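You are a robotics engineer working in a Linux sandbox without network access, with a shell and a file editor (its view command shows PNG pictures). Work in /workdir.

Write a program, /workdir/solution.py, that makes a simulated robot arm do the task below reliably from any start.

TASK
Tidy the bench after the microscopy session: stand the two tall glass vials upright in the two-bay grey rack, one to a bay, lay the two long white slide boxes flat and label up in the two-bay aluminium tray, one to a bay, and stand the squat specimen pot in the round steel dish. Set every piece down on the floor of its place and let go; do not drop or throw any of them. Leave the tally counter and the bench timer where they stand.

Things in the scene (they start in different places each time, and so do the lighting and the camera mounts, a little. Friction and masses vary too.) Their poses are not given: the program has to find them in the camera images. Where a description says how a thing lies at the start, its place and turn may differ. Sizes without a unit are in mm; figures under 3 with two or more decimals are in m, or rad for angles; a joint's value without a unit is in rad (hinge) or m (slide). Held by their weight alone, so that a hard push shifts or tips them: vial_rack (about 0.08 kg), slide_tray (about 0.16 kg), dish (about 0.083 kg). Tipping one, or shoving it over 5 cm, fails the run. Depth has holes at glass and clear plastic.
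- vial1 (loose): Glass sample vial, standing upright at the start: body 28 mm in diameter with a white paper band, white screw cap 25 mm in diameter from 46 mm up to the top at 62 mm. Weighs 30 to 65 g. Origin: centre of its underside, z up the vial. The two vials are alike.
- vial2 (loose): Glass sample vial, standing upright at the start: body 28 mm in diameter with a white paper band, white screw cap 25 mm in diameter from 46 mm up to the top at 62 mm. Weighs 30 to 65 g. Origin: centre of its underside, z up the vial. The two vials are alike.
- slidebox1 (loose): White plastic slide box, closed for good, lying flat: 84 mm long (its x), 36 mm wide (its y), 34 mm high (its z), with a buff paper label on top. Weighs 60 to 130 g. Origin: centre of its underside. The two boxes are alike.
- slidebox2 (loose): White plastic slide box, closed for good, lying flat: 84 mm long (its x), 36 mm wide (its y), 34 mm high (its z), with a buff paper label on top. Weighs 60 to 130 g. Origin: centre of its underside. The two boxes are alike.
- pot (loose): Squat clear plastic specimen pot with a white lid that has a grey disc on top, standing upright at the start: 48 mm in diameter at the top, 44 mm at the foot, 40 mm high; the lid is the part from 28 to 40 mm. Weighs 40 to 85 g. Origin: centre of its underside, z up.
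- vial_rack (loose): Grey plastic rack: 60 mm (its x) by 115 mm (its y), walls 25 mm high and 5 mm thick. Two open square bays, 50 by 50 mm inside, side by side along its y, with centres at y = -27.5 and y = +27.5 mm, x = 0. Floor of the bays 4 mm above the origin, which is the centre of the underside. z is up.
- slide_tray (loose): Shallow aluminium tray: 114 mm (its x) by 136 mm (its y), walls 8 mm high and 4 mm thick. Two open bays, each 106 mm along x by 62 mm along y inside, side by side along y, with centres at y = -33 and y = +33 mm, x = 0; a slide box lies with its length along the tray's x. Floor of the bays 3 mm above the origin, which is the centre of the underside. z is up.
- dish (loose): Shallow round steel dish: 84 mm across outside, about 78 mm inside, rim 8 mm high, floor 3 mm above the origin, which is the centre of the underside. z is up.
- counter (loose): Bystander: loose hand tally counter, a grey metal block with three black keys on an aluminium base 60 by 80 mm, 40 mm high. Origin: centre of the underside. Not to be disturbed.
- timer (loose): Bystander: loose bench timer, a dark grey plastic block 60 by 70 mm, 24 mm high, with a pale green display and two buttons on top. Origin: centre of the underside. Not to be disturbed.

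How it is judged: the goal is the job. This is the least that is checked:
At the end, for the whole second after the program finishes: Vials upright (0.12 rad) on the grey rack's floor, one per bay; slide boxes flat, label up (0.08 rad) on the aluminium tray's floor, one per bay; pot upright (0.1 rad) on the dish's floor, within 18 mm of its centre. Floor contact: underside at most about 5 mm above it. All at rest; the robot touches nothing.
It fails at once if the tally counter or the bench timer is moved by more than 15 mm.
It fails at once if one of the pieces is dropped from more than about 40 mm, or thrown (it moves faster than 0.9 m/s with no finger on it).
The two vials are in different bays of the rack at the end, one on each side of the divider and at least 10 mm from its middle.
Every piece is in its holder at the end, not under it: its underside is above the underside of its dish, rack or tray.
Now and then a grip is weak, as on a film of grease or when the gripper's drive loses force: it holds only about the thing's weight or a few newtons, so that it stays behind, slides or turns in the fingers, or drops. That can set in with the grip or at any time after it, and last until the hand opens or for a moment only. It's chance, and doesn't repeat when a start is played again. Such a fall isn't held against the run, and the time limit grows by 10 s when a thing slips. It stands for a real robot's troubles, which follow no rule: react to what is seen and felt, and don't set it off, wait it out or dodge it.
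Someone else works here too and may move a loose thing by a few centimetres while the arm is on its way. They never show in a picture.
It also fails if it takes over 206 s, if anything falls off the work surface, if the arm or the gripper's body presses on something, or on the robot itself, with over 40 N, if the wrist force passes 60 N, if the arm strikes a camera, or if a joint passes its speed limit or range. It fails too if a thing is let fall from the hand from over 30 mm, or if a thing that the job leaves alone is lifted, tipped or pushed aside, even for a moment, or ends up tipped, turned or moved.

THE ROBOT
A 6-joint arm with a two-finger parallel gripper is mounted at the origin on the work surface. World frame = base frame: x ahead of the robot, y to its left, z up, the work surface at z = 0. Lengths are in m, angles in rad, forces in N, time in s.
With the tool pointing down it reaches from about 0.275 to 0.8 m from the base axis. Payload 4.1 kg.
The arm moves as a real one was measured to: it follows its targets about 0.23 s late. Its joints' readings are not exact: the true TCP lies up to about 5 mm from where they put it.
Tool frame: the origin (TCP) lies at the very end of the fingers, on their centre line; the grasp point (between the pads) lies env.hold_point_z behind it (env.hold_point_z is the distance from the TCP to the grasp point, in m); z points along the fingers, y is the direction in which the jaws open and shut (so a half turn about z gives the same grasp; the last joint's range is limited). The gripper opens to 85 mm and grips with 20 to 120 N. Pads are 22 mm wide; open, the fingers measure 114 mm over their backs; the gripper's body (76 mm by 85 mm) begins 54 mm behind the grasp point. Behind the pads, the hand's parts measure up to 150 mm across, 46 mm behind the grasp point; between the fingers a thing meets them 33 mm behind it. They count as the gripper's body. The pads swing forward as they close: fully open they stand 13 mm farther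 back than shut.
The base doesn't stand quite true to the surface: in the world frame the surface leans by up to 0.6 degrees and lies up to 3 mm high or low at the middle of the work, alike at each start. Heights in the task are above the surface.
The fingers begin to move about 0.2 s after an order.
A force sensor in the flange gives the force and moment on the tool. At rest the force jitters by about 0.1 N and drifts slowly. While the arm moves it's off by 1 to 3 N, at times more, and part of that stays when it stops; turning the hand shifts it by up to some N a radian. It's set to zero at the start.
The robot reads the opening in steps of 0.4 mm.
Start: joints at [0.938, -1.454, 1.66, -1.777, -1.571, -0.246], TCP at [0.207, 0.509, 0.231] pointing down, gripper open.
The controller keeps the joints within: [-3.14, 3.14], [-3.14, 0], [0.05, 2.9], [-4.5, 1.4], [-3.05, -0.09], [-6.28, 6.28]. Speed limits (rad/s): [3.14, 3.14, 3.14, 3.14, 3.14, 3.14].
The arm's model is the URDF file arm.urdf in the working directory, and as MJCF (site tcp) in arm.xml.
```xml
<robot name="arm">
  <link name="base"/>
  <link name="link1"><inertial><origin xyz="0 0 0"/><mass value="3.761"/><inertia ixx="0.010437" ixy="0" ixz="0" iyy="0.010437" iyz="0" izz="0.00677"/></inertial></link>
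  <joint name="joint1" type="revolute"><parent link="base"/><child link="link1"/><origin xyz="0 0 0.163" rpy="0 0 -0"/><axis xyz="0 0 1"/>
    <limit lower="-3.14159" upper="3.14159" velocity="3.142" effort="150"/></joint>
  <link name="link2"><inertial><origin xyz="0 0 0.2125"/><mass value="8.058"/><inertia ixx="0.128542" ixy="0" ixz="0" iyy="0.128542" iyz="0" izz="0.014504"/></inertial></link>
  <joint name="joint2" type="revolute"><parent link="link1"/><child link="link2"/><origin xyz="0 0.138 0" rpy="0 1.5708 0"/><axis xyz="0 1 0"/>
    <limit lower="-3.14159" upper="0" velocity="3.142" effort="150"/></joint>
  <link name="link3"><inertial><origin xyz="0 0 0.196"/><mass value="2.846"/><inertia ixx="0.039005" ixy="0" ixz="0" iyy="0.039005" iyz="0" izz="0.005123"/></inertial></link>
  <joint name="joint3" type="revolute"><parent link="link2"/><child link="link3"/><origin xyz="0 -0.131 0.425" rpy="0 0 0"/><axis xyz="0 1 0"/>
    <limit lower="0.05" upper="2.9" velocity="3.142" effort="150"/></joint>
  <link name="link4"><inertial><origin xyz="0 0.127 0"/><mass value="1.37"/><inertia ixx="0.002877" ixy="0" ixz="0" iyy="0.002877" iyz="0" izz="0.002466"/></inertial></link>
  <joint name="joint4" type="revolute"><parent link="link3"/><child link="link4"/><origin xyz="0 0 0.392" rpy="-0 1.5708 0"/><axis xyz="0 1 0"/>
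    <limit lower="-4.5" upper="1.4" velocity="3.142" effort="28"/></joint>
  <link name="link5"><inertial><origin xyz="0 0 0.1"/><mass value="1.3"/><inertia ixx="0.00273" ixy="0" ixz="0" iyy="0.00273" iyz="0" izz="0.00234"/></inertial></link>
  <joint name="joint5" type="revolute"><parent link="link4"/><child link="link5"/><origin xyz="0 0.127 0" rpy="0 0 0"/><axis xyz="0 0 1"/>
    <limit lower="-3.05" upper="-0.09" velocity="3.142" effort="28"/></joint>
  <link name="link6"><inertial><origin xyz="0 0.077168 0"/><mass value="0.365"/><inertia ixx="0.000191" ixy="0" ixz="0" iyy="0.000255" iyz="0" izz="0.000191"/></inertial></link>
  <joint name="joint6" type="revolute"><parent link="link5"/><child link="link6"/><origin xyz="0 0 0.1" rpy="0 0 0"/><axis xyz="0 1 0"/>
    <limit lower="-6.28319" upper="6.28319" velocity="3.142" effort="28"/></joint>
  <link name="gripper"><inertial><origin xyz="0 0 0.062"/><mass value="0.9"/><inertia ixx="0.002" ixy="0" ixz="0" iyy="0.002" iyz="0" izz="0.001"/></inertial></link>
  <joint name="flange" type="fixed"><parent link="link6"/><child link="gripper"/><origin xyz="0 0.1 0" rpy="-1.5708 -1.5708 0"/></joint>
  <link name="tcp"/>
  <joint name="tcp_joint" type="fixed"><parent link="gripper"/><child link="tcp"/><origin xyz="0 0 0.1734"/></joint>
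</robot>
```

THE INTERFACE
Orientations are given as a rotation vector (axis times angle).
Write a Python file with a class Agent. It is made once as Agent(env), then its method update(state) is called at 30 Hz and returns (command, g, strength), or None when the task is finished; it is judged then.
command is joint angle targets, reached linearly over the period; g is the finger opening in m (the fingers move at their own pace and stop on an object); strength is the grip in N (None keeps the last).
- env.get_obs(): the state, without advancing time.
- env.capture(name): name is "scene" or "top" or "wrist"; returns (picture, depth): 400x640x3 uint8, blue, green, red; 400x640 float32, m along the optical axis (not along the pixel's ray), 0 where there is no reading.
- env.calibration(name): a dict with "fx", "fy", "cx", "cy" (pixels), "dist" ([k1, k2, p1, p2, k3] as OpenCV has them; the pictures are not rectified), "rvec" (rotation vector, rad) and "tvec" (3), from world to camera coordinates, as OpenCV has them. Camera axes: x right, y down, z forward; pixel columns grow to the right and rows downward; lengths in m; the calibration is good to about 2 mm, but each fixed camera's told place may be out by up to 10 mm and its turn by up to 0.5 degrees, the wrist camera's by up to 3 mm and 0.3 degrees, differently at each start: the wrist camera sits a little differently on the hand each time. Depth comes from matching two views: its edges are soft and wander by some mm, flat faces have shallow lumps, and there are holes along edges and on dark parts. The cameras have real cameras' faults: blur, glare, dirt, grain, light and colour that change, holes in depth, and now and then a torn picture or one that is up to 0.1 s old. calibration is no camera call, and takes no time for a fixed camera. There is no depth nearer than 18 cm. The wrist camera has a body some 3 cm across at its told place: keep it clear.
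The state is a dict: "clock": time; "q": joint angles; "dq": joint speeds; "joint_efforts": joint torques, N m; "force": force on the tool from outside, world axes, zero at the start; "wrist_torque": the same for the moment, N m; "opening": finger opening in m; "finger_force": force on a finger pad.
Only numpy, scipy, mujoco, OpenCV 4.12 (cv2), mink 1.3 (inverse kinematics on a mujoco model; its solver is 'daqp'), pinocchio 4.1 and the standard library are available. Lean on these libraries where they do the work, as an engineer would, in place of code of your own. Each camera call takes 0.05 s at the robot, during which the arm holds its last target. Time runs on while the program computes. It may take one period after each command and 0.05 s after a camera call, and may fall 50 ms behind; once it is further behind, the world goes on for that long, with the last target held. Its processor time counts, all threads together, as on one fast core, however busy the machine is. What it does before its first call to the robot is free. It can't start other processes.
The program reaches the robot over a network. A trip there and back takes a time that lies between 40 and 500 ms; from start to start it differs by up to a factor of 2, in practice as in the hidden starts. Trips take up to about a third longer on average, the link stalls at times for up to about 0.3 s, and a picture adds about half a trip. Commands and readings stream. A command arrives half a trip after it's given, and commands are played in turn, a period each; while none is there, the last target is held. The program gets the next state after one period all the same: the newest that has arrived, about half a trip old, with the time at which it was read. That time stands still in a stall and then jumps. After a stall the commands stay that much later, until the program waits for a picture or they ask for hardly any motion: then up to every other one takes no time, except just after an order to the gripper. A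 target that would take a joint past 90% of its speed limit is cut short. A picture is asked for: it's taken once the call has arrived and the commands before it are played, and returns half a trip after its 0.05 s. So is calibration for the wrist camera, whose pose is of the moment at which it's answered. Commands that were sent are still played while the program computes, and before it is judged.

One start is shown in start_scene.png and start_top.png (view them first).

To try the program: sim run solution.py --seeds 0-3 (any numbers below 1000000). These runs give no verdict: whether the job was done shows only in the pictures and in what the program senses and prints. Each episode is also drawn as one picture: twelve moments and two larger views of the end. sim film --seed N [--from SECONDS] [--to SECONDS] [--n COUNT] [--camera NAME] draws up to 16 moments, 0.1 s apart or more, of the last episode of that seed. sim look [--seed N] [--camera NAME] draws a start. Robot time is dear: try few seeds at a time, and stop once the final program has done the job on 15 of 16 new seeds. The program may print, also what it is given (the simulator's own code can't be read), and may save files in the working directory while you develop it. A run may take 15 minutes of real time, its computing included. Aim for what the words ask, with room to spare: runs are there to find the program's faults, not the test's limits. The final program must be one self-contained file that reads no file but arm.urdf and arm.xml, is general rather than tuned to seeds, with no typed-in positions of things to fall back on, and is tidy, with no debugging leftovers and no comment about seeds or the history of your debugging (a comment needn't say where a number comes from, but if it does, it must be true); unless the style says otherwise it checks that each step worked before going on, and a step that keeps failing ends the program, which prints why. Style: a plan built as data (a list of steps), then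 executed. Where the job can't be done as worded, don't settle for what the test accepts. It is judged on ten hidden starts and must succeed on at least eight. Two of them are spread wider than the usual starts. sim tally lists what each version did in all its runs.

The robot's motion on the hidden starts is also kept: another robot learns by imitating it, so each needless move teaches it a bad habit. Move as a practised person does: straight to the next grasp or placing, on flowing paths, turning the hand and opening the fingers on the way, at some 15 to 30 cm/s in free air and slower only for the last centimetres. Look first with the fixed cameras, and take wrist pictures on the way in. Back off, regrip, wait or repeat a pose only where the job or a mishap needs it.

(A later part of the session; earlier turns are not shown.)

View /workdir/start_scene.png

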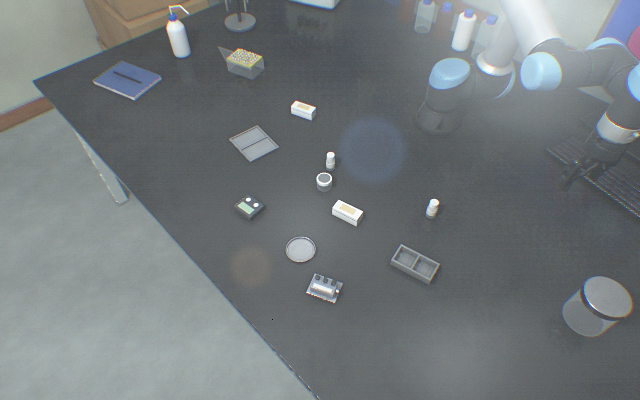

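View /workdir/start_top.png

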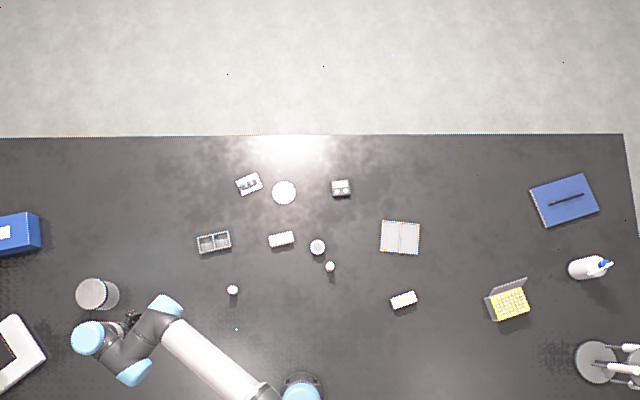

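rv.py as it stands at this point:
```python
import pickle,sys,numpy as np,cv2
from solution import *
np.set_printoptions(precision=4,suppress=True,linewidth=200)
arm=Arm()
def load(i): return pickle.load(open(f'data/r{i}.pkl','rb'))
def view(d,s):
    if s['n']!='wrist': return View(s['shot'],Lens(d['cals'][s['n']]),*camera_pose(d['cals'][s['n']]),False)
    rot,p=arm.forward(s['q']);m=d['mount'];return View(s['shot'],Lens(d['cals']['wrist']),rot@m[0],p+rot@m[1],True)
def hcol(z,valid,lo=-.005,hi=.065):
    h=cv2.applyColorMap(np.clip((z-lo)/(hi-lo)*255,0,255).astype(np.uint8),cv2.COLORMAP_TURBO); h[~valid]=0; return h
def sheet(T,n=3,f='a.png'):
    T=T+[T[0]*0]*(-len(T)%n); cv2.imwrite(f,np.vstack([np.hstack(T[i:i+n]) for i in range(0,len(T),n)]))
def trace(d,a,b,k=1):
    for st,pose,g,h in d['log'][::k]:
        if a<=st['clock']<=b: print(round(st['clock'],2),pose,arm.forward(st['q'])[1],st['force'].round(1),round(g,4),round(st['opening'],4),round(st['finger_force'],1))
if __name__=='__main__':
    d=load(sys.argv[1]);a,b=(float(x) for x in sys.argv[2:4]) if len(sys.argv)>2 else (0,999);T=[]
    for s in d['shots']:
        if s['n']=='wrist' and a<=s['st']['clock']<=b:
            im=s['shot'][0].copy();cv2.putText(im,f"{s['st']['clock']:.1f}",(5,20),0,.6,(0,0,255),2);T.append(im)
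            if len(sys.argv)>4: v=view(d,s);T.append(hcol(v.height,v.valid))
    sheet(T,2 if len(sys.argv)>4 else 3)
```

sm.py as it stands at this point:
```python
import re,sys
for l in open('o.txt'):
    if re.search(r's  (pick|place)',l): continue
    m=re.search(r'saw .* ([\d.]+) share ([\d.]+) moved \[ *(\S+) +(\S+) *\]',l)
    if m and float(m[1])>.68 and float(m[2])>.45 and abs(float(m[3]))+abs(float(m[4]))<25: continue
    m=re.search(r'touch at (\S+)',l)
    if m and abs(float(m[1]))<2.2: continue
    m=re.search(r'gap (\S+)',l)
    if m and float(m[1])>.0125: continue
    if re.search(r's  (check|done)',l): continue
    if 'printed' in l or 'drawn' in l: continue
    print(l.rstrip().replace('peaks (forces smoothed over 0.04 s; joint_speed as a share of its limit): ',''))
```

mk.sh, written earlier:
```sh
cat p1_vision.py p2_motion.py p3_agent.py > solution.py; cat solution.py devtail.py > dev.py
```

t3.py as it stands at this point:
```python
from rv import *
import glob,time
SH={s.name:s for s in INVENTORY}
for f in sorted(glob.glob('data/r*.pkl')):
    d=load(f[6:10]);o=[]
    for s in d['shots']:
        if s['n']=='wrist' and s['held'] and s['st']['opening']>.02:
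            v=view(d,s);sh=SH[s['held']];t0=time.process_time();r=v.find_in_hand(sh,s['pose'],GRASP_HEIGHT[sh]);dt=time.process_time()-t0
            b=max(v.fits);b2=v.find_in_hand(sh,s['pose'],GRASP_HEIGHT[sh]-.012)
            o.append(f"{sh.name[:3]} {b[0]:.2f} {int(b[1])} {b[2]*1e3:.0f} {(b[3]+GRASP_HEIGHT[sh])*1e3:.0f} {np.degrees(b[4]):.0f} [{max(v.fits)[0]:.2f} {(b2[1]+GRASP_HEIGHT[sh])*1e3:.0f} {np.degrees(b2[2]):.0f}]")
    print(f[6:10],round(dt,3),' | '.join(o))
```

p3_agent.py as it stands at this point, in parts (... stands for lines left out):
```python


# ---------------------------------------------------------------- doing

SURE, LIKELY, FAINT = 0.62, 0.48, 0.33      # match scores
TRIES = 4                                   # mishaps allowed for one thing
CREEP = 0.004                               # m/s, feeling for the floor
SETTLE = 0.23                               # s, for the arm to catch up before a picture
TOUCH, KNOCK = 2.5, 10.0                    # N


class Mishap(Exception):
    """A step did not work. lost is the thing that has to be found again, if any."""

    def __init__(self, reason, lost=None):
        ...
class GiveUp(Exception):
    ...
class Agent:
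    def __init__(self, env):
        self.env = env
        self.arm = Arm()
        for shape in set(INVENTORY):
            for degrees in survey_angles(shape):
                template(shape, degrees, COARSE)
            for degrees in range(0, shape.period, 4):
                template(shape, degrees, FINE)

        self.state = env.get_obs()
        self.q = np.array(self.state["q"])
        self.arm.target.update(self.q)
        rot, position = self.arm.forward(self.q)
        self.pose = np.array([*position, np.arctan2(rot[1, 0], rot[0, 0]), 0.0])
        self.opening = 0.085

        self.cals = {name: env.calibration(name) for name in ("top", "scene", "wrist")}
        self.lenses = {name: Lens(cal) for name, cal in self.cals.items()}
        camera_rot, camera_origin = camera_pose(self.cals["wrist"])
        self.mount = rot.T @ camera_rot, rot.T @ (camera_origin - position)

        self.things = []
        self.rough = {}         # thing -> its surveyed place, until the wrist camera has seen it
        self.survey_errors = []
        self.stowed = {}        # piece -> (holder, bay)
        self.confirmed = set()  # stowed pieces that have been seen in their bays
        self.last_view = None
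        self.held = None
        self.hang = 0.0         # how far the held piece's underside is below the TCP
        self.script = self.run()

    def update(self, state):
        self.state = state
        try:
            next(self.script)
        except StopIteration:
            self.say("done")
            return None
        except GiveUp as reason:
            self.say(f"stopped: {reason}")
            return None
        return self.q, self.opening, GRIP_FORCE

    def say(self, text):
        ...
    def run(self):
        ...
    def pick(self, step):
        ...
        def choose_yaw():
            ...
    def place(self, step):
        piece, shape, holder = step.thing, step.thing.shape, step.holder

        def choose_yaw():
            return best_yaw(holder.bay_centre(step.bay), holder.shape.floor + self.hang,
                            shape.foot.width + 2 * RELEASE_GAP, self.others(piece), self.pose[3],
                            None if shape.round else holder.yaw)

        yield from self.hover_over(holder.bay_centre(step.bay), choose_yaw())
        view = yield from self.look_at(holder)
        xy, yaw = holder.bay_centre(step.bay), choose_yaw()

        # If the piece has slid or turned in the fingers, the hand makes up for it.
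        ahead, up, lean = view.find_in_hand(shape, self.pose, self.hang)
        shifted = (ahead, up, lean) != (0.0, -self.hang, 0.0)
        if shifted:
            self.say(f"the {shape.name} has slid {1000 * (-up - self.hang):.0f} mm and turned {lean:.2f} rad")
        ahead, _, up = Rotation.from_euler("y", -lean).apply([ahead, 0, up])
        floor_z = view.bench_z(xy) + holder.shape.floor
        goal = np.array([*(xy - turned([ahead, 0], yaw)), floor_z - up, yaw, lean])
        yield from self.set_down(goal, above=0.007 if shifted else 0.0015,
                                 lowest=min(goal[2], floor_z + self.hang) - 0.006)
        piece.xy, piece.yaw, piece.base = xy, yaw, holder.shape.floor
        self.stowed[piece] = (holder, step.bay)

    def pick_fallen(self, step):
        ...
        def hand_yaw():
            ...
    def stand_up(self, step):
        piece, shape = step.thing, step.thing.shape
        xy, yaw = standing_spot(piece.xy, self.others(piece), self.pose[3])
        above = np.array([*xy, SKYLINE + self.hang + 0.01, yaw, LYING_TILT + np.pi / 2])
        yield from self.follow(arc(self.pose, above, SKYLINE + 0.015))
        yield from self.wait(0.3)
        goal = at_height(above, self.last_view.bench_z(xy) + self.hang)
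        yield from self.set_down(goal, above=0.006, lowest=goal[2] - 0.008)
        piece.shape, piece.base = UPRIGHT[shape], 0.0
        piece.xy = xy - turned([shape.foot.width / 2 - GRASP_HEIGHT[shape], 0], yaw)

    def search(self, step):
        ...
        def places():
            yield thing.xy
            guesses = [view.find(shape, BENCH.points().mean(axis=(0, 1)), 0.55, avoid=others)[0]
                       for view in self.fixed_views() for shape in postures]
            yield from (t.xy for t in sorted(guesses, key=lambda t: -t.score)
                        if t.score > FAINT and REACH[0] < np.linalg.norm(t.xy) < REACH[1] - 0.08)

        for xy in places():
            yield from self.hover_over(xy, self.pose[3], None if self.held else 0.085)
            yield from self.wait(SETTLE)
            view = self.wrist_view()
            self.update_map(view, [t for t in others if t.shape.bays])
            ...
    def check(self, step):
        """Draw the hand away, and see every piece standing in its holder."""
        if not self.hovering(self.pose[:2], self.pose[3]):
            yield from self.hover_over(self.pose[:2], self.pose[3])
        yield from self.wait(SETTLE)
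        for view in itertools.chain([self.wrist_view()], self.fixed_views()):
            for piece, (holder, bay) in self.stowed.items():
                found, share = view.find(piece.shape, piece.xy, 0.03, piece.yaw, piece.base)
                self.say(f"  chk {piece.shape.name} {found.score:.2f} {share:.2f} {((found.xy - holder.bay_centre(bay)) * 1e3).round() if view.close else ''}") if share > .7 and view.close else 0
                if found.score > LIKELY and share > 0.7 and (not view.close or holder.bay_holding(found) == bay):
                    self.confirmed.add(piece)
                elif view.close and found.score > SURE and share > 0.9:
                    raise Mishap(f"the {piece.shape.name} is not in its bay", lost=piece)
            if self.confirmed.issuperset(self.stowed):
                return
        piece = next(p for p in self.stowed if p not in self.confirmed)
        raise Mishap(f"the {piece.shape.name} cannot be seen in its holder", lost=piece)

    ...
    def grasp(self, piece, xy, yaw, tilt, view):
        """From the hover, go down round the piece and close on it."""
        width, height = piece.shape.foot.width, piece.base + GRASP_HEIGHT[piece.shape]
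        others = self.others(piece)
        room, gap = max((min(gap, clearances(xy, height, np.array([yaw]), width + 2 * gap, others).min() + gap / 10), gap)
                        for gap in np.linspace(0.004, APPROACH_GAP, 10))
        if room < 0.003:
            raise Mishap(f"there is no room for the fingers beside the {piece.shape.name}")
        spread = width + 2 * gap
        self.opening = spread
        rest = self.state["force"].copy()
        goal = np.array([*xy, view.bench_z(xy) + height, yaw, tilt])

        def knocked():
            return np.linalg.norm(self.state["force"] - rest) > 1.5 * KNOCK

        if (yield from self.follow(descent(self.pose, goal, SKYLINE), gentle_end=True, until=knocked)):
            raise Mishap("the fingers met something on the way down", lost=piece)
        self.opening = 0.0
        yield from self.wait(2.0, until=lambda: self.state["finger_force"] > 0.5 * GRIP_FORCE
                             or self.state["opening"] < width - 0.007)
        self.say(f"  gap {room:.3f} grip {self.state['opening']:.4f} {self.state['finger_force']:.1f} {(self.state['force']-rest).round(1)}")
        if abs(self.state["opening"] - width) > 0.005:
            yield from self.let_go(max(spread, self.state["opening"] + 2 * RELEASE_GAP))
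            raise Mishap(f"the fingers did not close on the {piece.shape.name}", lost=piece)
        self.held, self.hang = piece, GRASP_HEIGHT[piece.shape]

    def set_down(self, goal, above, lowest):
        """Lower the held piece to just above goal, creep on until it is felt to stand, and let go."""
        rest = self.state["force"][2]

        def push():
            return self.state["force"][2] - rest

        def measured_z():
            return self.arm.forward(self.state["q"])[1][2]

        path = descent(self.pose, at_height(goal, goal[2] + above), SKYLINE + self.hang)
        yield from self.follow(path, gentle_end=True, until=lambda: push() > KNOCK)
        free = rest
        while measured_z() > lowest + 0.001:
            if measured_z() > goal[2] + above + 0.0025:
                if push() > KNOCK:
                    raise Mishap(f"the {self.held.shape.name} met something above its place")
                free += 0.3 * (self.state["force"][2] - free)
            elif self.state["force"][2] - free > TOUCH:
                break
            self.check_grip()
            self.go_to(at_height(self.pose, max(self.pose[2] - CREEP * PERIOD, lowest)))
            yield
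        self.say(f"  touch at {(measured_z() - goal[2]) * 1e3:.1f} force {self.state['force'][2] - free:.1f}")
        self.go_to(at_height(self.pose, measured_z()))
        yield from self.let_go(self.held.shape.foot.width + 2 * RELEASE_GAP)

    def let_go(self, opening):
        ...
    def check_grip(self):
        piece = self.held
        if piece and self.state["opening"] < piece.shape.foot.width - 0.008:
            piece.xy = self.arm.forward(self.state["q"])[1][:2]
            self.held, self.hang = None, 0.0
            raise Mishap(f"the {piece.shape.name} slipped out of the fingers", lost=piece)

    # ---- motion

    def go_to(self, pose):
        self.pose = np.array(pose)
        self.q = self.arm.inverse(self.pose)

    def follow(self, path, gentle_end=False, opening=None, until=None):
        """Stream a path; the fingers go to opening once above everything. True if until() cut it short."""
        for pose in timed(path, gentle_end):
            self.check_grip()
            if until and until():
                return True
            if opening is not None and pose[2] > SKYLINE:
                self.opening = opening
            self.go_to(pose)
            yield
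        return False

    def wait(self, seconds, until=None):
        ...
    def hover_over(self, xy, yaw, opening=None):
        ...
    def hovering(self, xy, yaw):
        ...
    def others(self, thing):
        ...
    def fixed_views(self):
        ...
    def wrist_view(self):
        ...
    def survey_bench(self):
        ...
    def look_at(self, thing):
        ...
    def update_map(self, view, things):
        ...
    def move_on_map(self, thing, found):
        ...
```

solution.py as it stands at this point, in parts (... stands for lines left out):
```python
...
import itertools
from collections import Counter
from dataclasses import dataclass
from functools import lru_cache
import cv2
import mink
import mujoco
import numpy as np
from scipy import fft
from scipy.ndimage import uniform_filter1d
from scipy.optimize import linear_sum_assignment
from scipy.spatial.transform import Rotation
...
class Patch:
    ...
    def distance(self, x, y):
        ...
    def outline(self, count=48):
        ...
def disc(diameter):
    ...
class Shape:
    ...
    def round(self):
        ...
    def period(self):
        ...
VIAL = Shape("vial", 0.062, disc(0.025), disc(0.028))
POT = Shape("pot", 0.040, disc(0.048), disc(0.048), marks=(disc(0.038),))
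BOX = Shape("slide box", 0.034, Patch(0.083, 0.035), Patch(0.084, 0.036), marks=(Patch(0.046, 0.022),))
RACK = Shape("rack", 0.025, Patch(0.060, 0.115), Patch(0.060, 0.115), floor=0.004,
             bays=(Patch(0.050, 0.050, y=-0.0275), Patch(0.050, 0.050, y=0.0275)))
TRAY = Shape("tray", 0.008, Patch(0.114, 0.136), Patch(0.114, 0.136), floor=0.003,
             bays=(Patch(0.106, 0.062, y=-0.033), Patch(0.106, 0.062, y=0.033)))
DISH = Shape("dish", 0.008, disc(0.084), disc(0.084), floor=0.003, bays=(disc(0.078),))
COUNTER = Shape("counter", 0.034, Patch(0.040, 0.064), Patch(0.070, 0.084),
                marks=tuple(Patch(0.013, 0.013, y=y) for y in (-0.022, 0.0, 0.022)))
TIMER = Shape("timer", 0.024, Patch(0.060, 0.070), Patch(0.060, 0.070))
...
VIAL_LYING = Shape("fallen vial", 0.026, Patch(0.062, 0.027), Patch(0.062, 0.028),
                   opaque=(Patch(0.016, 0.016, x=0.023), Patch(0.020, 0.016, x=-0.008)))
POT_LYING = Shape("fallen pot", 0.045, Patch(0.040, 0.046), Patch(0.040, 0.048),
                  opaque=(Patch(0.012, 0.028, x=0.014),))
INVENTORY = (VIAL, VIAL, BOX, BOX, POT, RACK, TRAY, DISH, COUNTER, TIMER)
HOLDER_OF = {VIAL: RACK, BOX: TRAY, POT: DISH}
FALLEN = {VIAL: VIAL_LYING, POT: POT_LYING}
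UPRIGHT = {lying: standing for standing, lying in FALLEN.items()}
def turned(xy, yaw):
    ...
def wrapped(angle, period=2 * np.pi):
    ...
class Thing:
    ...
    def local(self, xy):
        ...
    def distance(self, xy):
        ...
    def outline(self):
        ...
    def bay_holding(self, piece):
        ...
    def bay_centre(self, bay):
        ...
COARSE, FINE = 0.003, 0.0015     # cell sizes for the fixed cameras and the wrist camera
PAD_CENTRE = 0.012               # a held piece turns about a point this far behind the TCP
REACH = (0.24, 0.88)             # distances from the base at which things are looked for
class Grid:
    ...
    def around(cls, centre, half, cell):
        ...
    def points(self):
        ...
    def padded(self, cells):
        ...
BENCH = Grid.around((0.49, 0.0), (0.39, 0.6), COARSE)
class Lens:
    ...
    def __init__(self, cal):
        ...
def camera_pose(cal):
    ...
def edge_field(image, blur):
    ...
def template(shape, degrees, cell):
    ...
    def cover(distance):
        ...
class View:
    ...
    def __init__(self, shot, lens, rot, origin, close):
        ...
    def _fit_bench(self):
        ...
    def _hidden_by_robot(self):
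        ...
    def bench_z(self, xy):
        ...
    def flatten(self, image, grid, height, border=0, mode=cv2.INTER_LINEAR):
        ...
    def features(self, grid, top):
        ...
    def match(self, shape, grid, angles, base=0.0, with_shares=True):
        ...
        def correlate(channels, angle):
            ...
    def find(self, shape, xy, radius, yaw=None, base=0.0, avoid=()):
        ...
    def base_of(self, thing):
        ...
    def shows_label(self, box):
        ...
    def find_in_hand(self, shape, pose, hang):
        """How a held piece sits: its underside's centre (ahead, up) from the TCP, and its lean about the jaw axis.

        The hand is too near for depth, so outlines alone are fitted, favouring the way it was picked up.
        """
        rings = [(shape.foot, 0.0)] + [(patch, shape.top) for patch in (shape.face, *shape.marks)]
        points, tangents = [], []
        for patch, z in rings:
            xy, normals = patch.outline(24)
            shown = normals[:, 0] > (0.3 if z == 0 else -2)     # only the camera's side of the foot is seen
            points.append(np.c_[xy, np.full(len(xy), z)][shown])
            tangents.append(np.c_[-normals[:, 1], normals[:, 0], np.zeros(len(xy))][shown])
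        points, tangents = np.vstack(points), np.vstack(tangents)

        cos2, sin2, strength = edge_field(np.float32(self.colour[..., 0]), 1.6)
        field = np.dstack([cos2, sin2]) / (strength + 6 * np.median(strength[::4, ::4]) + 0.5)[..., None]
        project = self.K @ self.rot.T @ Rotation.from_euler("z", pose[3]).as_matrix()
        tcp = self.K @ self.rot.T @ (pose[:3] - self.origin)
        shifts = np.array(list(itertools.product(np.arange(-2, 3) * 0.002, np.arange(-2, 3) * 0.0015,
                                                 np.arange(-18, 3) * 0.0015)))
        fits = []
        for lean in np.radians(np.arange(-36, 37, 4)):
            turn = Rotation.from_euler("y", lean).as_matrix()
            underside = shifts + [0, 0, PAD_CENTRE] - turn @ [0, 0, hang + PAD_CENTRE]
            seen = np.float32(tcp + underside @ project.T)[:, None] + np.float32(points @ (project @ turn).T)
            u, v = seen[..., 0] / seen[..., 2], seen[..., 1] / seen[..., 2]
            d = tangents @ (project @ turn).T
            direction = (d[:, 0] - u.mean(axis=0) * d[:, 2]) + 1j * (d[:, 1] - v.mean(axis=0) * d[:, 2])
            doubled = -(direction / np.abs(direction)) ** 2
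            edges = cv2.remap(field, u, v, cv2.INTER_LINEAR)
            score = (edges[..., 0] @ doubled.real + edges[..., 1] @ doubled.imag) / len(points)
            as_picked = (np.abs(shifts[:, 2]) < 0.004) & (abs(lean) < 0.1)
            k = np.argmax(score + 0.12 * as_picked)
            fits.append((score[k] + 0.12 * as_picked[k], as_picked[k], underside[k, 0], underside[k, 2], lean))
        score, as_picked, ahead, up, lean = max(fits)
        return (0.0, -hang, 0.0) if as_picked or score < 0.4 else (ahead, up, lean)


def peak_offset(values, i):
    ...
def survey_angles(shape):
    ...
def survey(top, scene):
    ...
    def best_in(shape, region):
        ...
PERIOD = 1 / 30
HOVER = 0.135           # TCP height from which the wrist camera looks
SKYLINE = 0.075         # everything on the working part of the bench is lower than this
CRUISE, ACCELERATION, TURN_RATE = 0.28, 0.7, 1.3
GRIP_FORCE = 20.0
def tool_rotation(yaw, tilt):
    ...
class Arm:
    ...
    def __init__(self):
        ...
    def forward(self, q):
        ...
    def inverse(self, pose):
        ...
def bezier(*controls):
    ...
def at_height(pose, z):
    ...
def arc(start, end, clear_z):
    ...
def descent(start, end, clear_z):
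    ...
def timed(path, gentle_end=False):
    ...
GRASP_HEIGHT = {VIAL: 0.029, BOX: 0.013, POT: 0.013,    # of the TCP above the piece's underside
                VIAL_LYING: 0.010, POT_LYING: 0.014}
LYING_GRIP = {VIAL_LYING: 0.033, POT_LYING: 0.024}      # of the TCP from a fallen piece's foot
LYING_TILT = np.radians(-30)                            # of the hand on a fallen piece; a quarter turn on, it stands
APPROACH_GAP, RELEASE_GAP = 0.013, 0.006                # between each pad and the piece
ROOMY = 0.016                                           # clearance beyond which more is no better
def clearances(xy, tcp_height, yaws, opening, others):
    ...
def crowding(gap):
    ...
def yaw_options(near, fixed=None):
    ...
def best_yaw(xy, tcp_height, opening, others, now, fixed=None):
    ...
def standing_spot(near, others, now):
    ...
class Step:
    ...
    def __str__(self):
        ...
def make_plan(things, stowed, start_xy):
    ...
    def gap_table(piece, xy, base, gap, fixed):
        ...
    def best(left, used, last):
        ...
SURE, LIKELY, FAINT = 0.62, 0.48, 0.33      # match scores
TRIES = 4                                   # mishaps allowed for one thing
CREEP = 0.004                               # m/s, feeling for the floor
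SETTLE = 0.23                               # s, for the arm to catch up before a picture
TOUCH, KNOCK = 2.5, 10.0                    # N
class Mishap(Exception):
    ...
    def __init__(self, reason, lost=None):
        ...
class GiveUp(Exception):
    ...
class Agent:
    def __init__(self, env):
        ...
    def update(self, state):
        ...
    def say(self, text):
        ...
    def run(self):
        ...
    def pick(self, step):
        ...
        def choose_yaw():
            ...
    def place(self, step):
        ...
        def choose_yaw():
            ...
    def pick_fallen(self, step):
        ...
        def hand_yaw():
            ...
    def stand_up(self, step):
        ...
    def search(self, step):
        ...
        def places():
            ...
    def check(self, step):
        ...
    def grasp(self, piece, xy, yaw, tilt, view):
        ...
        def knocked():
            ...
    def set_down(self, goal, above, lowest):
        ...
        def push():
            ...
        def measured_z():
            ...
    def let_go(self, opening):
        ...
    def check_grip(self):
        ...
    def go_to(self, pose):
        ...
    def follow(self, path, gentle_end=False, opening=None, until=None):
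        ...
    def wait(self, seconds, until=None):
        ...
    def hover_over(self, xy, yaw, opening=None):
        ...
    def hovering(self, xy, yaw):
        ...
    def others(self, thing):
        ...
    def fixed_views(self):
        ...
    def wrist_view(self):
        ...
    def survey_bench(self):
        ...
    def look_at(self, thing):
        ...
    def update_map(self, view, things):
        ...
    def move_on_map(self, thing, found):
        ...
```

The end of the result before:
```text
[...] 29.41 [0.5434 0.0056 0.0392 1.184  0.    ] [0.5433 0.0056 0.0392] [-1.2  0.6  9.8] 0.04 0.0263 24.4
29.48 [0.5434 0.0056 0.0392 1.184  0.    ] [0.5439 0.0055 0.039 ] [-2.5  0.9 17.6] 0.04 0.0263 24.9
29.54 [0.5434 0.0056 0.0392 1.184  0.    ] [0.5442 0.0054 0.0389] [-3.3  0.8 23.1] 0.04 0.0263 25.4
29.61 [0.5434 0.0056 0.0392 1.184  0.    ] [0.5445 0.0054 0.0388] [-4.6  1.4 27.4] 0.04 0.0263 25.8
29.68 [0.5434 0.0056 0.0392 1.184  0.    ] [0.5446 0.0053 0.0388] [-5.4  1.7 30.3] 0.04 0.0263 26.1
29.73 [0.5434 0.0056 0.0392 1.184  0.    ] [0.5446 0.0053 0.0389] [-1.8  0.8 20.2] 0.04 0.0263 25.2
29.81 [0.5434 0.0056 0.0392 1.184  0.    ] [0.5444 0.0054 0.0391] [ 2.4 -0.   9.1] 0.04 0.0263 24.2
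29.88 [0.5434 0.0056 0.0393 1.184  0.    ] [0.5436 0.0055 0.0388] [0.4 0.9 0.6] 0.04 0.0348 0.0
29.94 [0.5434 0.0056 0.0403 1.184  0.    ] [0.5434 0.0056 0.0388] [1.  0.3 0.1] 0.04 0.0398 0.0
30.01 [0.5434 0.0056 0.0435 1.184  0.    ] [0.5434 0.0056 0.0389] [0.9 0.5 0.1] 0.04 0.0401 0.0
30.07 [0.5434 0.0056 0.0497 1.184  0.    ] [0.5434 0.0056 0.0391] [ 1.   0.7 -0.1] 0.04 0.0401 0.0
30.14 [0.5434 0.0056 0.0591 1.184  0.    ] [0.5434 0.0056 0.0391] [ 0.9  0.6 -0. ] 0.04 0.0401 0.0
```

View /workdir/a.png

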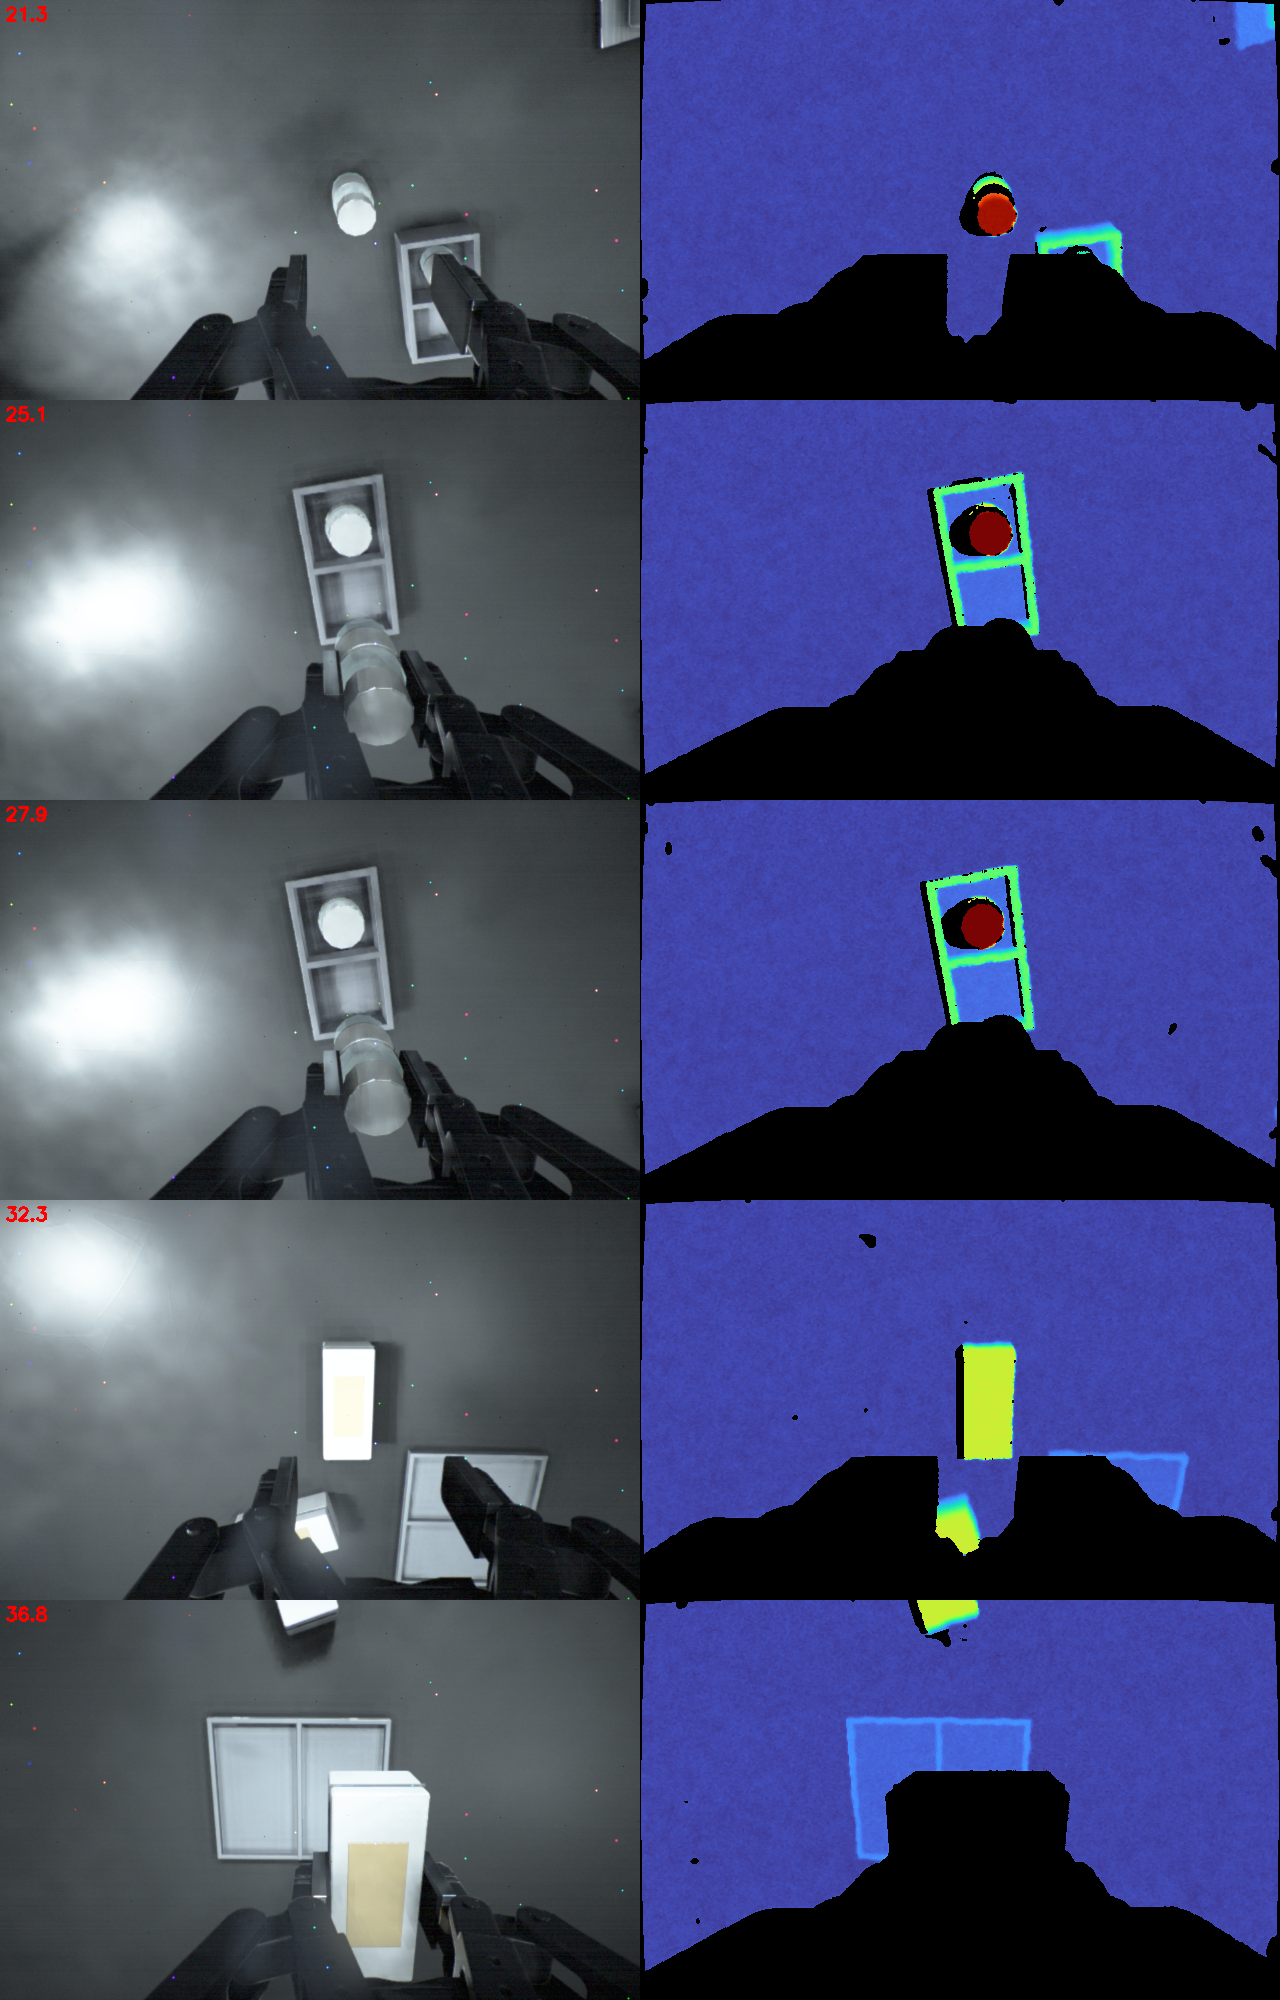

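```bash
cd /workdir; cat > t6.py <<'E'
from rv import *
import glob,inspect,textwrap,solution
SH={s.name:s for s in INVENTORY}
src=textwrap.dedent(inspect.getsource(View.find_in_hand))
src=src.replace("np.arange(-2, 3) * 0.002","[0.]").replace("np.arange(-2, 3) * 0.0015","np.arange(-4,5)*.001").replace("np.arange(-18, 3) * 0.0015","np.arange(-20,10)*.0005").replace("np.arange(-36, 37, 4)","[0]").replace("0.12 *","0 *").replace("return (0.0, -hang, 0.0) if as_picked or score < 0.4 else (ahead, up, lean)","return score,-up-hang")
exec(src,solution.__dict__)
R=[]
for f in sorted(glob.glob('data/r*.pkl')):
    if f[6:10] in('239a','b946','5c6b','378e'):continue
    d=load(f[6:10]);o=[];L=d['log']
    for s in d['shots']:
        if s['n']=='wrist' and s['held'] and s['st']['opening']>.02:
            v=view(d,s);sh=SH[s['held']];sc,sl=solution.find_in_hand(v,sh,s['pose'],GRASP_HEIGHT[sh])
            t0=s['st']['clock'];seg=[l for l in L if t0+.8<l[0]['clock']<t0+5];f0=s['st']['force'][2]
            c=[l for l in seg if l[0]['force'][2]-f0>3 and arm.forward(l[0]['q'])[1][2]<.05]
            if not c: continue
            p=arm.forward(c[0][0]['q'])[1];e=p[2]-v.bench_z(p)-HOLDER_OF[sh].floor-GRASP_HEIGHT[sh]
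            ff=min(l[0]['finger_force'] for l in L if t0-1.5<l[0]['clock']<t0+1)
            o.append(f"{sh.name[:3]} {sc:.2f} {sl*1e3:4.1f} ->{e*1e3:4.1f} F{ff:.0f}");R.append((sl*1e3,e*1e3))
    print(f[6:10],' | '.join(o))
R=np.array(R);print(R.mean(0),R.std(0),np.corrcoef(R.T)[0,1])
trace(load('a995'),23,24.8,2)
E
python t6.py
```

```text
17c4 via 0.81  0.0 -> 0.2 F20 | sli 0.84 -1.0 -> 0.4 F20 | pot 0.74  1.0 ->-2.0 F15 | via 0.64 -0.5 -> 2.5 F21 | sli 0.82  0.5 -> 0.2 F20
1ed1 sli 0.86 -1.0 ->-0.5 F21 | via 0.69  4.0 -> 0.2 F20 | sli 0.83  0.0 -> 0.8 F20 | via 0.54 -2.5 -> 0.1 F21 | pot 0.39 -4.0 ->-0.1 F21
235f pot 0.74 -1.0 -> 0.2 F21 | via 0.79  2.0 -> 0.2 F20 | via 0.87  2.0 -> 0.5 F20 | sli 0.84 -1.0 -> 0.1 F20 | sli 0.85 -1.0 -> 0.9 F20
24d3 sli 0.69 -4.0 ->-0.2 F20 | sli 0.75 -2.0 -> 1.5 F20 | pot 0.76  1.5 ->-0.0 F21 | via 0.64 -2.0 -> 0.4 F21 | via 0.74 -1.0 -> 0.2 F20
27ba via 0.81 -1.0 ->-1.3 F20 | sli 0.76 -1.0 -> 1.3 F20 | sli 0.75 -2.0 ->-0.2 F20 | via 0.59 -1.0 -> 0.4 F20 | pot 0.49 -4.0 -> 0.6 F21 | sli 0.79 -1.0 -> 0.2 F20
3336 sli 0.89  1.5 -> 1.8 F8 | sli 0.86 -2.5 ->-0.7 F20 | via 0.81  2.0 -> 0.2 F21 | via 0.49 -2.0 -> 0.3 F20 | pot 0.77 -0.5 -> 1.4 F21
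3a05 sli 0.92  1.5 -> 2.1 F21 | sli 0.91  1.5 -> 1.0 F20 | via 0.76  2.0 -> 1.2 F21 | via 0.67  0.0 ->-1.3 F20 | via 0.67 -0.5 ->-1.5 F20 | pot 0.64 -3.5 -> 0.1 F21
4ffe via 0.71 -0.5 ->-0.9 F20 | sli 0.83 -0.5 -> 1.0 F20 | pot 0.59  4.5 ->-0.7 F21 | sli 0.81  2.0 -> 0.0 F20 | via 0.60  4.5 -> 0.0 F20
530c sli 0.65  2.0 -> 0.2 F20 | sli 0.63 -0.5 -> 0.2 F20 | pot 0.56 -1.0 ->-0.1 F21 | via 0.55  0.0 -> 0.0 F21 | via 0.55 -1.0 -> 0.3 F20
562b sli 0.88 -2.5 -> 0.2 F20 | via 0.68 -1.0 -> 0.2 F20 | pot 0.70 -2.0 ->-0.3 F21 | via 0.73 -0.5 -> 0.3 F20 | sli 0.89 -1.5 -> 0.0 F20
5780 pot 0.56 -2.5 ->-0.9 F21 | via 0.54 -1.0 -> 0.0 F20 | sli 0.78  1.0 -> 0.7 F20 | sli 0.60 -4.0 -> 0.9 F20 | via 0.58 -0.5 -> 0.1 F21
7ffd via 0.74 -3.5 ->-3.6 F21 | sli 0.78 -2.5 -> 1.5 F20 | via 0.57 -1.5 -> 0.5 F20 | pot 0.67 -3.0 ->-0.3 F21 | sli 0.76 -2.0 ->-0.4 F21
8270 via 0.45  0.0 -> 0.5 F20 | sli 0.78  1.0 -> 1.0 F21 | pot 0.62  0.0 -> 0.2 F21 | sli 0.56 -2.0 -> 0.0 F20 | via 0.59 -0.5 -> 0.2 F20
8626 pot 0.61 -1.0 ->-0.5 F21 | via 0.73 -1.5 -> 1.1 F20 | via 0.71 -1.5 ->-0.3 F20 | sli 0.90  2.5 -> 0.4 F21 | sli 0.87  1.5 -> 0.4 F20 | via 0.67  0.0 -> 1.6 F20
8ede sli 0.54 -4.0 ->-0.6 F20 | via 0.66 -1.0 -> 0.2 F21 | via 0.54  2.5 ->-0.3 F21 | sli 0.52 -4.5 -> 1.1 F20 | pot 0.64 -3.5 ->-0.2 F21
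a995 via 0.72 -1.0 -> 0.3 F20 | pot 0.67 -1.5 -> 0.6 F21 | via 0.70  0.5 -> 5.3 F3 | via 0.68  5.5 -> 3.0 F23 | sli 0.76  2.5 -> 0.3 F20 | sli 0.78 -3.0 -> 0.4 F20
bd57 via 0.75 -0.5 ->-0.2 F20 | sli 0.76  0.5 -> 0.4 F20 | pot 0.75 -0.5 -> 0.6 F21 | sli 0.86 -1.0 -> 1.0 F20 | via 0.62 -1.5 -> 0.2 F20
e511 pot 0.51 -3.5 ->-1.1 F21 | via 0.57 -0.5 -> 0.6 F21 | via 0.46  0.5 -> 0.2 F20 | sli 0.51  3.5 ->-0.3 F21 | sli 0.57 -2.0 -> 1.3 F20
[-0.5532  0.2961] [2.0453 1.0229] 0.19892351329596375
23.03 [0.5119 0.1426 0.0305 1.184  0.    ] [0.5119 0.1426 0.0307] [1.  0.6 0. ] 0.0 0.0359 0.0
23.1 [0.5119 0.1426 0.0306 1.184  0.    ] [0.512  0.1426 0.0306] [0.  1.3 6.4] 0.0 0.027 21.3
23.17 [0.5119 0.1426 0.0316 1.184  0.    ] [0.5121 0.1426 0.0307] [0.6 0.7 3.1] 0.0 0.027 21.0
23.23 [0.5119 0.1426 0.0348 1.184  0.    ] [0.5121 0.1426 0.0307] [0.6 0.8 3. ] 0.0 0.027 21.0
23.3 [0.5119 0.1426 0.041  1.184  0.    ] [0.5121 0.1426 0.0307] [0.6 1.  3.6] 0.0 0.027 21.0
23.37 [0.5119 0.1426 0.0503 1.184  0.    ] [0.5121 0.1426 0.0307] [0.6 0.8 3.2] 0.0 0.027 21.0
23.43 [0.5119 0.1426 0.0628 1.184  0.    ] [0.5121 0.1426 0.0307] [1.1 1.  2.2] 0.0 0.027 20.9
23.5 [0.5119 0.1426 0.0782 1.184  0.    ] [0.5119 0.1426 0.0309] [ 1.6  0.7 -0.7] 0.0 0.0266 20.7
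23.57 [0.512  0.1422 0.0959 1.184  0.    ] [0.5118 0.1426 0.032 ] [ 1.1  0.7 -0.8] 0.0 0.0266 20.7
23.63 [0.5129 0.1382 0.1132 1.184  0.    ] [0.5118 0.1426 0.0348] [ 0.7  0.3 -1.4] 0.0 0.0266 20.7
23.7 [0.5152 0.1282 0.1271 1.184  0.    ] [0.5118 0.1426 0.0397] [ 1.2  0.8 -0.9] 0.0 0.0266 20.7
23.77 [0.5186 0.1129 0.1361 1.184  0.    ] [0.5119 0.1426 0.0471] [ 1.   0.1 -1.5] 0.0 0.0266 20.7
23.83 [0.5225 0.0955 0.1413 1.184  0.    ] [0.5121 0.1426 0.0572] [ 0.6  1.3 -1.2] 0.0 0.0266 20.7
23.9 [0.5265 0.0776 0.1439 1.184  0.    ] [0.5124 0.1424 0.0699] [ 1.   0.5 -0.8] 0.0 0.0266 20.7
23.97 [0.5305 0.0599 0.1446 1.184  0.    ] [0.513  0.1411 0.0844] [ 1.2  0.9 -0.6] 0.0 0.0266 20.7
24.03 [0.5341 0.0438 0.1439 1.184  0.    ] [0.5142 0.1371 0.0991] [2.2 1.7 0.5] 0.0 0.0266 20.7
24.1 [0.537  0.0306 0.1421 1.184  0.    ] [0.5161 0.1296 0.1124] [1.3 0.8 1. ] 0.0 0.0266 20.7
24.17 [0.5393 0.0205 0.1399 1.184  0.    ] [0.5186 0.1186 0.1231] [1.2 1.1 0.8] 0.0 0.0266 20.7
24.23 [0.5408 0.0136 0.1376 1.184  0.    ] [0.5217 0.105  0.1311] [ 0.6  1.5 -0.3] 0.0 0.0266 20.7
24.3 [0.5417 0.0097 0.1359 1.184  0.    ] [0.5251 0.0898 0.1365] [ 0.5  0.9 -0.1] 0.0 0.0266 20.7
24.37 [0.5421 0.0081 0.1352 1.184  0.    ] [0.5286 0.074  0.1396] [ 1.8  1.8 -0.1] 0.0 0.0266 20.7
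24.43 [0.5421 0.0079 0.135  1.184  0.    ] [0.5315 0.0607 0.1409] [2.2 0.8 0.2] 0.0 0.0266 20.7
24.5 [0.5421 0.0079 0.135  1.184  0.    ] [0.5348 0.0452 0.1409] [ 1.  -0.3 -0.6] 0.0 0.0266 20.7
24.57 [0.5421 0.0079 0.135  1.184  0.    ] [0.5371 0.0337 0.14  ] [1.4 0.2 0.1] 0.0 0.0266 20.7
24.62 [0.5421 0.0079 0.135  1.184  0.    ] [0.5387 0.0257 0.1388] [ 1.3 -0.9 -0.2] 0.0 0.0266 20.7
24.7 [0.5421 0.0078 0.1349 1.184  0.    ] [0.5401 0.0183 0.1374] [ 1.  -0.   0.5] 0.0 0.0266 20.7
```

```bash
cd /workdir; python - <<'E'
s=open('p3_agent.py').read()
s=s.replace("CREEP = 0.004 ","CREEP = 0.005 ").replace("TOUCH, KNOCK = 2.5, 10.0 ","TOUCH, KNOCK = 3.5, 10.0 ")
s=s.replace('''        self.script = self.run()
''','''        self.faltered = False   # the grip was felt to go slack since the held piece was last seen
        self.script = self.run()
''')
s=s.replace('''        self.state = state
        try:''','''        self.state = state
        try:''')
s=s.replace('''        if shifted:
            self.say(f"the {shape.name} has slid {1000 * (-up - self.hang):.0f} mm and turned {lean:.2f} rad")
''','''        if shifted:
            self.say(f"the {shape.name} has slid {1000 * (-up - self.hang):.0f} mm and turned {lean:.2f} rad")
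        above = 0.011 if self.faltered else 0.007 if shifted else 0.0045
        self.faltered = False
''')
s=s.replace('''goal, above=0.007 if shifted else 0.0015,
                                 lowest=''','''goal, above, lowest=''')
s=s.replace("goal, above=0.006, lowest","goal, above=0.008, lowest")
a=s.index("        rest = self.state[\"force\"][2]\n"); b=s.index("        self.say(f\"  touch at")
s=s[:a]+'''        rest = free = self.state["force"][2]

        def measured_z():
            return self.arm.forward(self.state["q"])[1][2]

        def check_way_down():
            knocked = self.state["force"][2] - rest > KNOCK
            if knocked:
                self.go_to(at_height(self.pose, measured_z() + 0.002))
                raise Mishap(f"the {self.held.shape.name} met something above its place")
            if self.faltered and self.state["finger_force"] > 0.8 * GRIP_FORCE:
                self.go_to(at_height(self.pose, max(self.pose[2], min(measured_z(), self.pose[2] + 0.01))))
                raise Mishap(f"the {self.held.shape.name} may have slid in the fingers")

        path = descent(self.pose, at_height(goal, goal[2] + above), SKYLINE + self.hang)
        yield from self.follow(path, gentle_end=True, until=check_way_down)
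        while measured_z() > lowest + 0.001:
            if measured_z() > goal[2] + above + 0.003:
                check_way_down()
                free += 0.3 * (self.state["force"][2] - free)
            elif self.state["force"][2] - free > TOUCH:
                break
            self.check_grip()
            self.go_to(at_height(self.pose, max(self.pose[2] - CREEP * PERIOD, lowest)))
            yield
'''+s[b:]
s=s.replace('''            knocked = self.state["force"][2] - rest > KNOCK
            if knocked:''','''            if self.state["force"][2] - rest > KNOCK:''')
s=s.replace('''        piece = self.held
        if piece and self.state["opening"]''','''        piece = self.held
        if piece and self.state["finger_force"] < 0.5 * GRIP_FORCE:
            self.faltered = True
        if piece and self.state["opening"]''')
s=s.replace("self.held, self.hang = piece, GRASP_HEIGHT[piece.shape]","self.held, self.hang, self.faltered = piece, GRASP_HEIGHT[piece.shape], False")
s=s.replace('''        yield from self.wait(0.3)
        goal''','''        yield from self.wait(SETTLE)
        self.faltered = False
        goal''')
s=s.replace('''        if (yield from self.follow(descent(self.pose, goal, SKYLINE), gentle_end=True, until=knocked)):
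            raise Mishap("the fingers met something on the way down", lost=piece)
        self.opening = 0.0
''','''        yield from self.follow(descent(self.pose, goal, SKYLINE), gentle_end=True, watch=check_way_down)
        self.opening = 0.0
''').replace('''        def knocked():
            return np.linalg.norm(self.state["force"] - rest) > 1.5 * KNOCK
''','''        def check_way_down():
            if np.linalg.norm(self.state["force"] - rest) > 1.5 * KNOCK:
                self.back_off()
                raise Mishap("the fingers met something on the way down", lost=piece)
''')
s=s.replace("self.go_to(at_height(self.pose, measured_z() + 0.002))","self.back_off()").replace("self.go_to(at_height(self.pose, max(self.pose[2], min(measured_z(), self.pose[2] + 0.01))))","self.back_off()")
s=s.replace('''        def measured_z():
            return self.arm.forward(self.state["q"])[1][2]

''','').replace("measured_z()","self.measured()[2]").replace('self.arm.forward(self.state["q"])[1][:2]','self.measured()[:2]')
s=s.replace("until=check_way_down","watch=check_way_down")
a=s.index("    def follow("); b=s.index("    def wait(")
s=s[:a]+'''    def measured(self):
        return self.arm.forward(self.state["q"])[1]

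    def back_off(self):
        """Take back at once, by up to 15 mm, the part of a descent that the arm has yet to make."""
        self.go_to(at_height(self.pose, min(self.measured()[2] + 0.002, self.pose[2] + 0.015)))

    def follow(self, path, gentle_end=False, opening=None, watch=None):
        """Stream a path, calling watch() on the way; the fingers go to opening once above everything."""
        for pose in timed(path, gentle_end):
            self.check_grip()
            if watch:
                watch()
            if opening is not None and pose[2] > SKYLINE:
                self.opening = opening
            self.go_to(pose)
            yield

'''+s[b:]
open('p3_agent.py','w').write(s)
E
sh mk.sh; sim run dev.py --seeds 108-115 > o.txt; python sm.py
```

```text
seed 108: ran (60.83 s, 1.04 s of it while the program computed)
  {'wrist_N': 17.51, 'joint_speed': 0.59}; upsets: ['vial1 was moved 27 mm at 12.4 s']
    id 72e4
       6.5 s  mishap: the slide box slipped out of the fingers
       6.5 s  search: slide box
       7.7 s    search [('slide box', 0.0, 1.06, 1.0), ('slide box', 0.025, 0.38, 1.0)] 0.0003 [0.39226078 0.21173173]
      18.6 s    saw vial 1.03 share 1.00 moved [-13. -27.]
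      20.6 s    gap 0.004 grip 0.0270 20.6 [ 0.3 -0.2  3.8]
      47.9 s    touch at -5.0 force 2.4
      54.3 s    saw rack 1.09 share 0.42 moved [-1. -6.]
      58.7 s    chk vial 0.91 1.00 [-0. -1.]
seed 109: ran (67.11 s, 1.16 s of it while the program computed)
  {'wrist_N': 20.24, 'joint_speed': 0.4}
    id 5a2a
       4.7 s    saw vial 1.01 share 1.00 moved [14. 20.]
      17.8 s  mishap: the slide box slipped out of the fingers
      17.8 s  search: slide box
      19.2 s    search [('slide box', 0.0, 1.03, 1.0), ('slide box', 0.025, 0.4, 1.0)] 0.0005 [0.45224728 0.06650926]
      62.8 s    touch at -5.1 force 1.3
      65.1 s    chk vial 0.98 1.00 [5. 0.]
      65.1 s    chk vial 0.89 1.00 [-2. -0.]
seed 110: ran (56.83 s, 0.81 s of it while the program computed)
  {'wrist_N': 20.86, 'joint_speed': 0.35}
    id fb21
       4.2 s    saw pot 1.04 share 1.00 moved [25.  4.]
      54.9 s    chk vial 0.73 1.00 [0. 0.]
      54.9 s    chk vial 0.76 1.00 [ 2. -2.]
seed 111: ran (60.24 s, 1.11 s of it while the program computed)
  {'wrist_N': 22.24, 'joint_speed': 0.54}
    id 01eb
       6.5 s  mishap: the slide box slipped out of the fingers
       6.5 s  search: slide box
       7.9 s    search [('slide box', 0.0, 1.03, 1.0), ('slide box', 0.025, 0.4, 1.0)] 0.0003 [0.44190606 0.30260284]
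      53.5 s    saw rack 1.14 share 0.42 moved [0. 2.]
      58.1 s    chk vial 0.92 1.00 [ 0. -1.]
seed 112: ran (61.28 s, 1.01 s of it while the program computed)
  {'wrist_N': 24.59, 'joint_speed': 0.36}
    id aec1
      56.2 s    chk vial 0.92 1.00 [ 1. -1.]
      56.2 s  mishap: the vial cannot be seen in its holder
      56.2 s  search: vial
      58.7 s    search [('vial', 0.0, 0.88, 1.0), ('vial', 0.025, 0.35, 1.0), ('fallen vial', 0.0, 0.34, 1.0), ('fallen vial', 0.025, 0.31, 1.0)] 0.0040 [ 0.66221468 -0.01726234]
      59.7 s    chk vial 0.99 1.00 [3. 3.]
      59.7 s    chk vial 0.92 1.00 [3. 2.]
seed 113: ran (54.61 s, 0.85 s of it while the program computed)
  {'wrist_N': 17.92, 'joint_speed': 0.31}
    id 9c70
      52.8 s    chk slide box 1.13 0.81 [1. 0.]
      52.8 s    chk slide box 1.07 0.91 [ 2. -1.]
seed 114: ran (62.06 s, 0.88 s of it while the program computed)
  {'wrist_N': 21.19, 'joint_speed': 0.36}
    id a31a
       4.3 s    saw slide box 1.04 share 1.00 moved [13. 15.]
       7.1 s  mishap: the slide box slipped out of the fingers
       7.1 s  search: slide box
       8.4 s    search [('slide box', 0.0, 1.01, 1.0), ('slide box', 0.025, 0.42, 1.0)] 0.0003 [0.4600445  0.14369682]
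      17.5 s    touch at 2.9 force 6.0
      60.2 s    chk pot 1.02 1.00 [1. 2.]
seed 115: ran (53.93 s, 0.72 s of it while the program computed)
  {'wrist_N': 22.17, 'joint_speed': 0.49}
    id 3f3f
       9.1 s    saw rack 1.05 share 0.40 moved [ 4. -7.]
      52.1 s    chk slide box 1.12 0.83 [1. 2.]
      52.1 s    chk slide box 1.05 0.91 [1. 2.]
8 run
```

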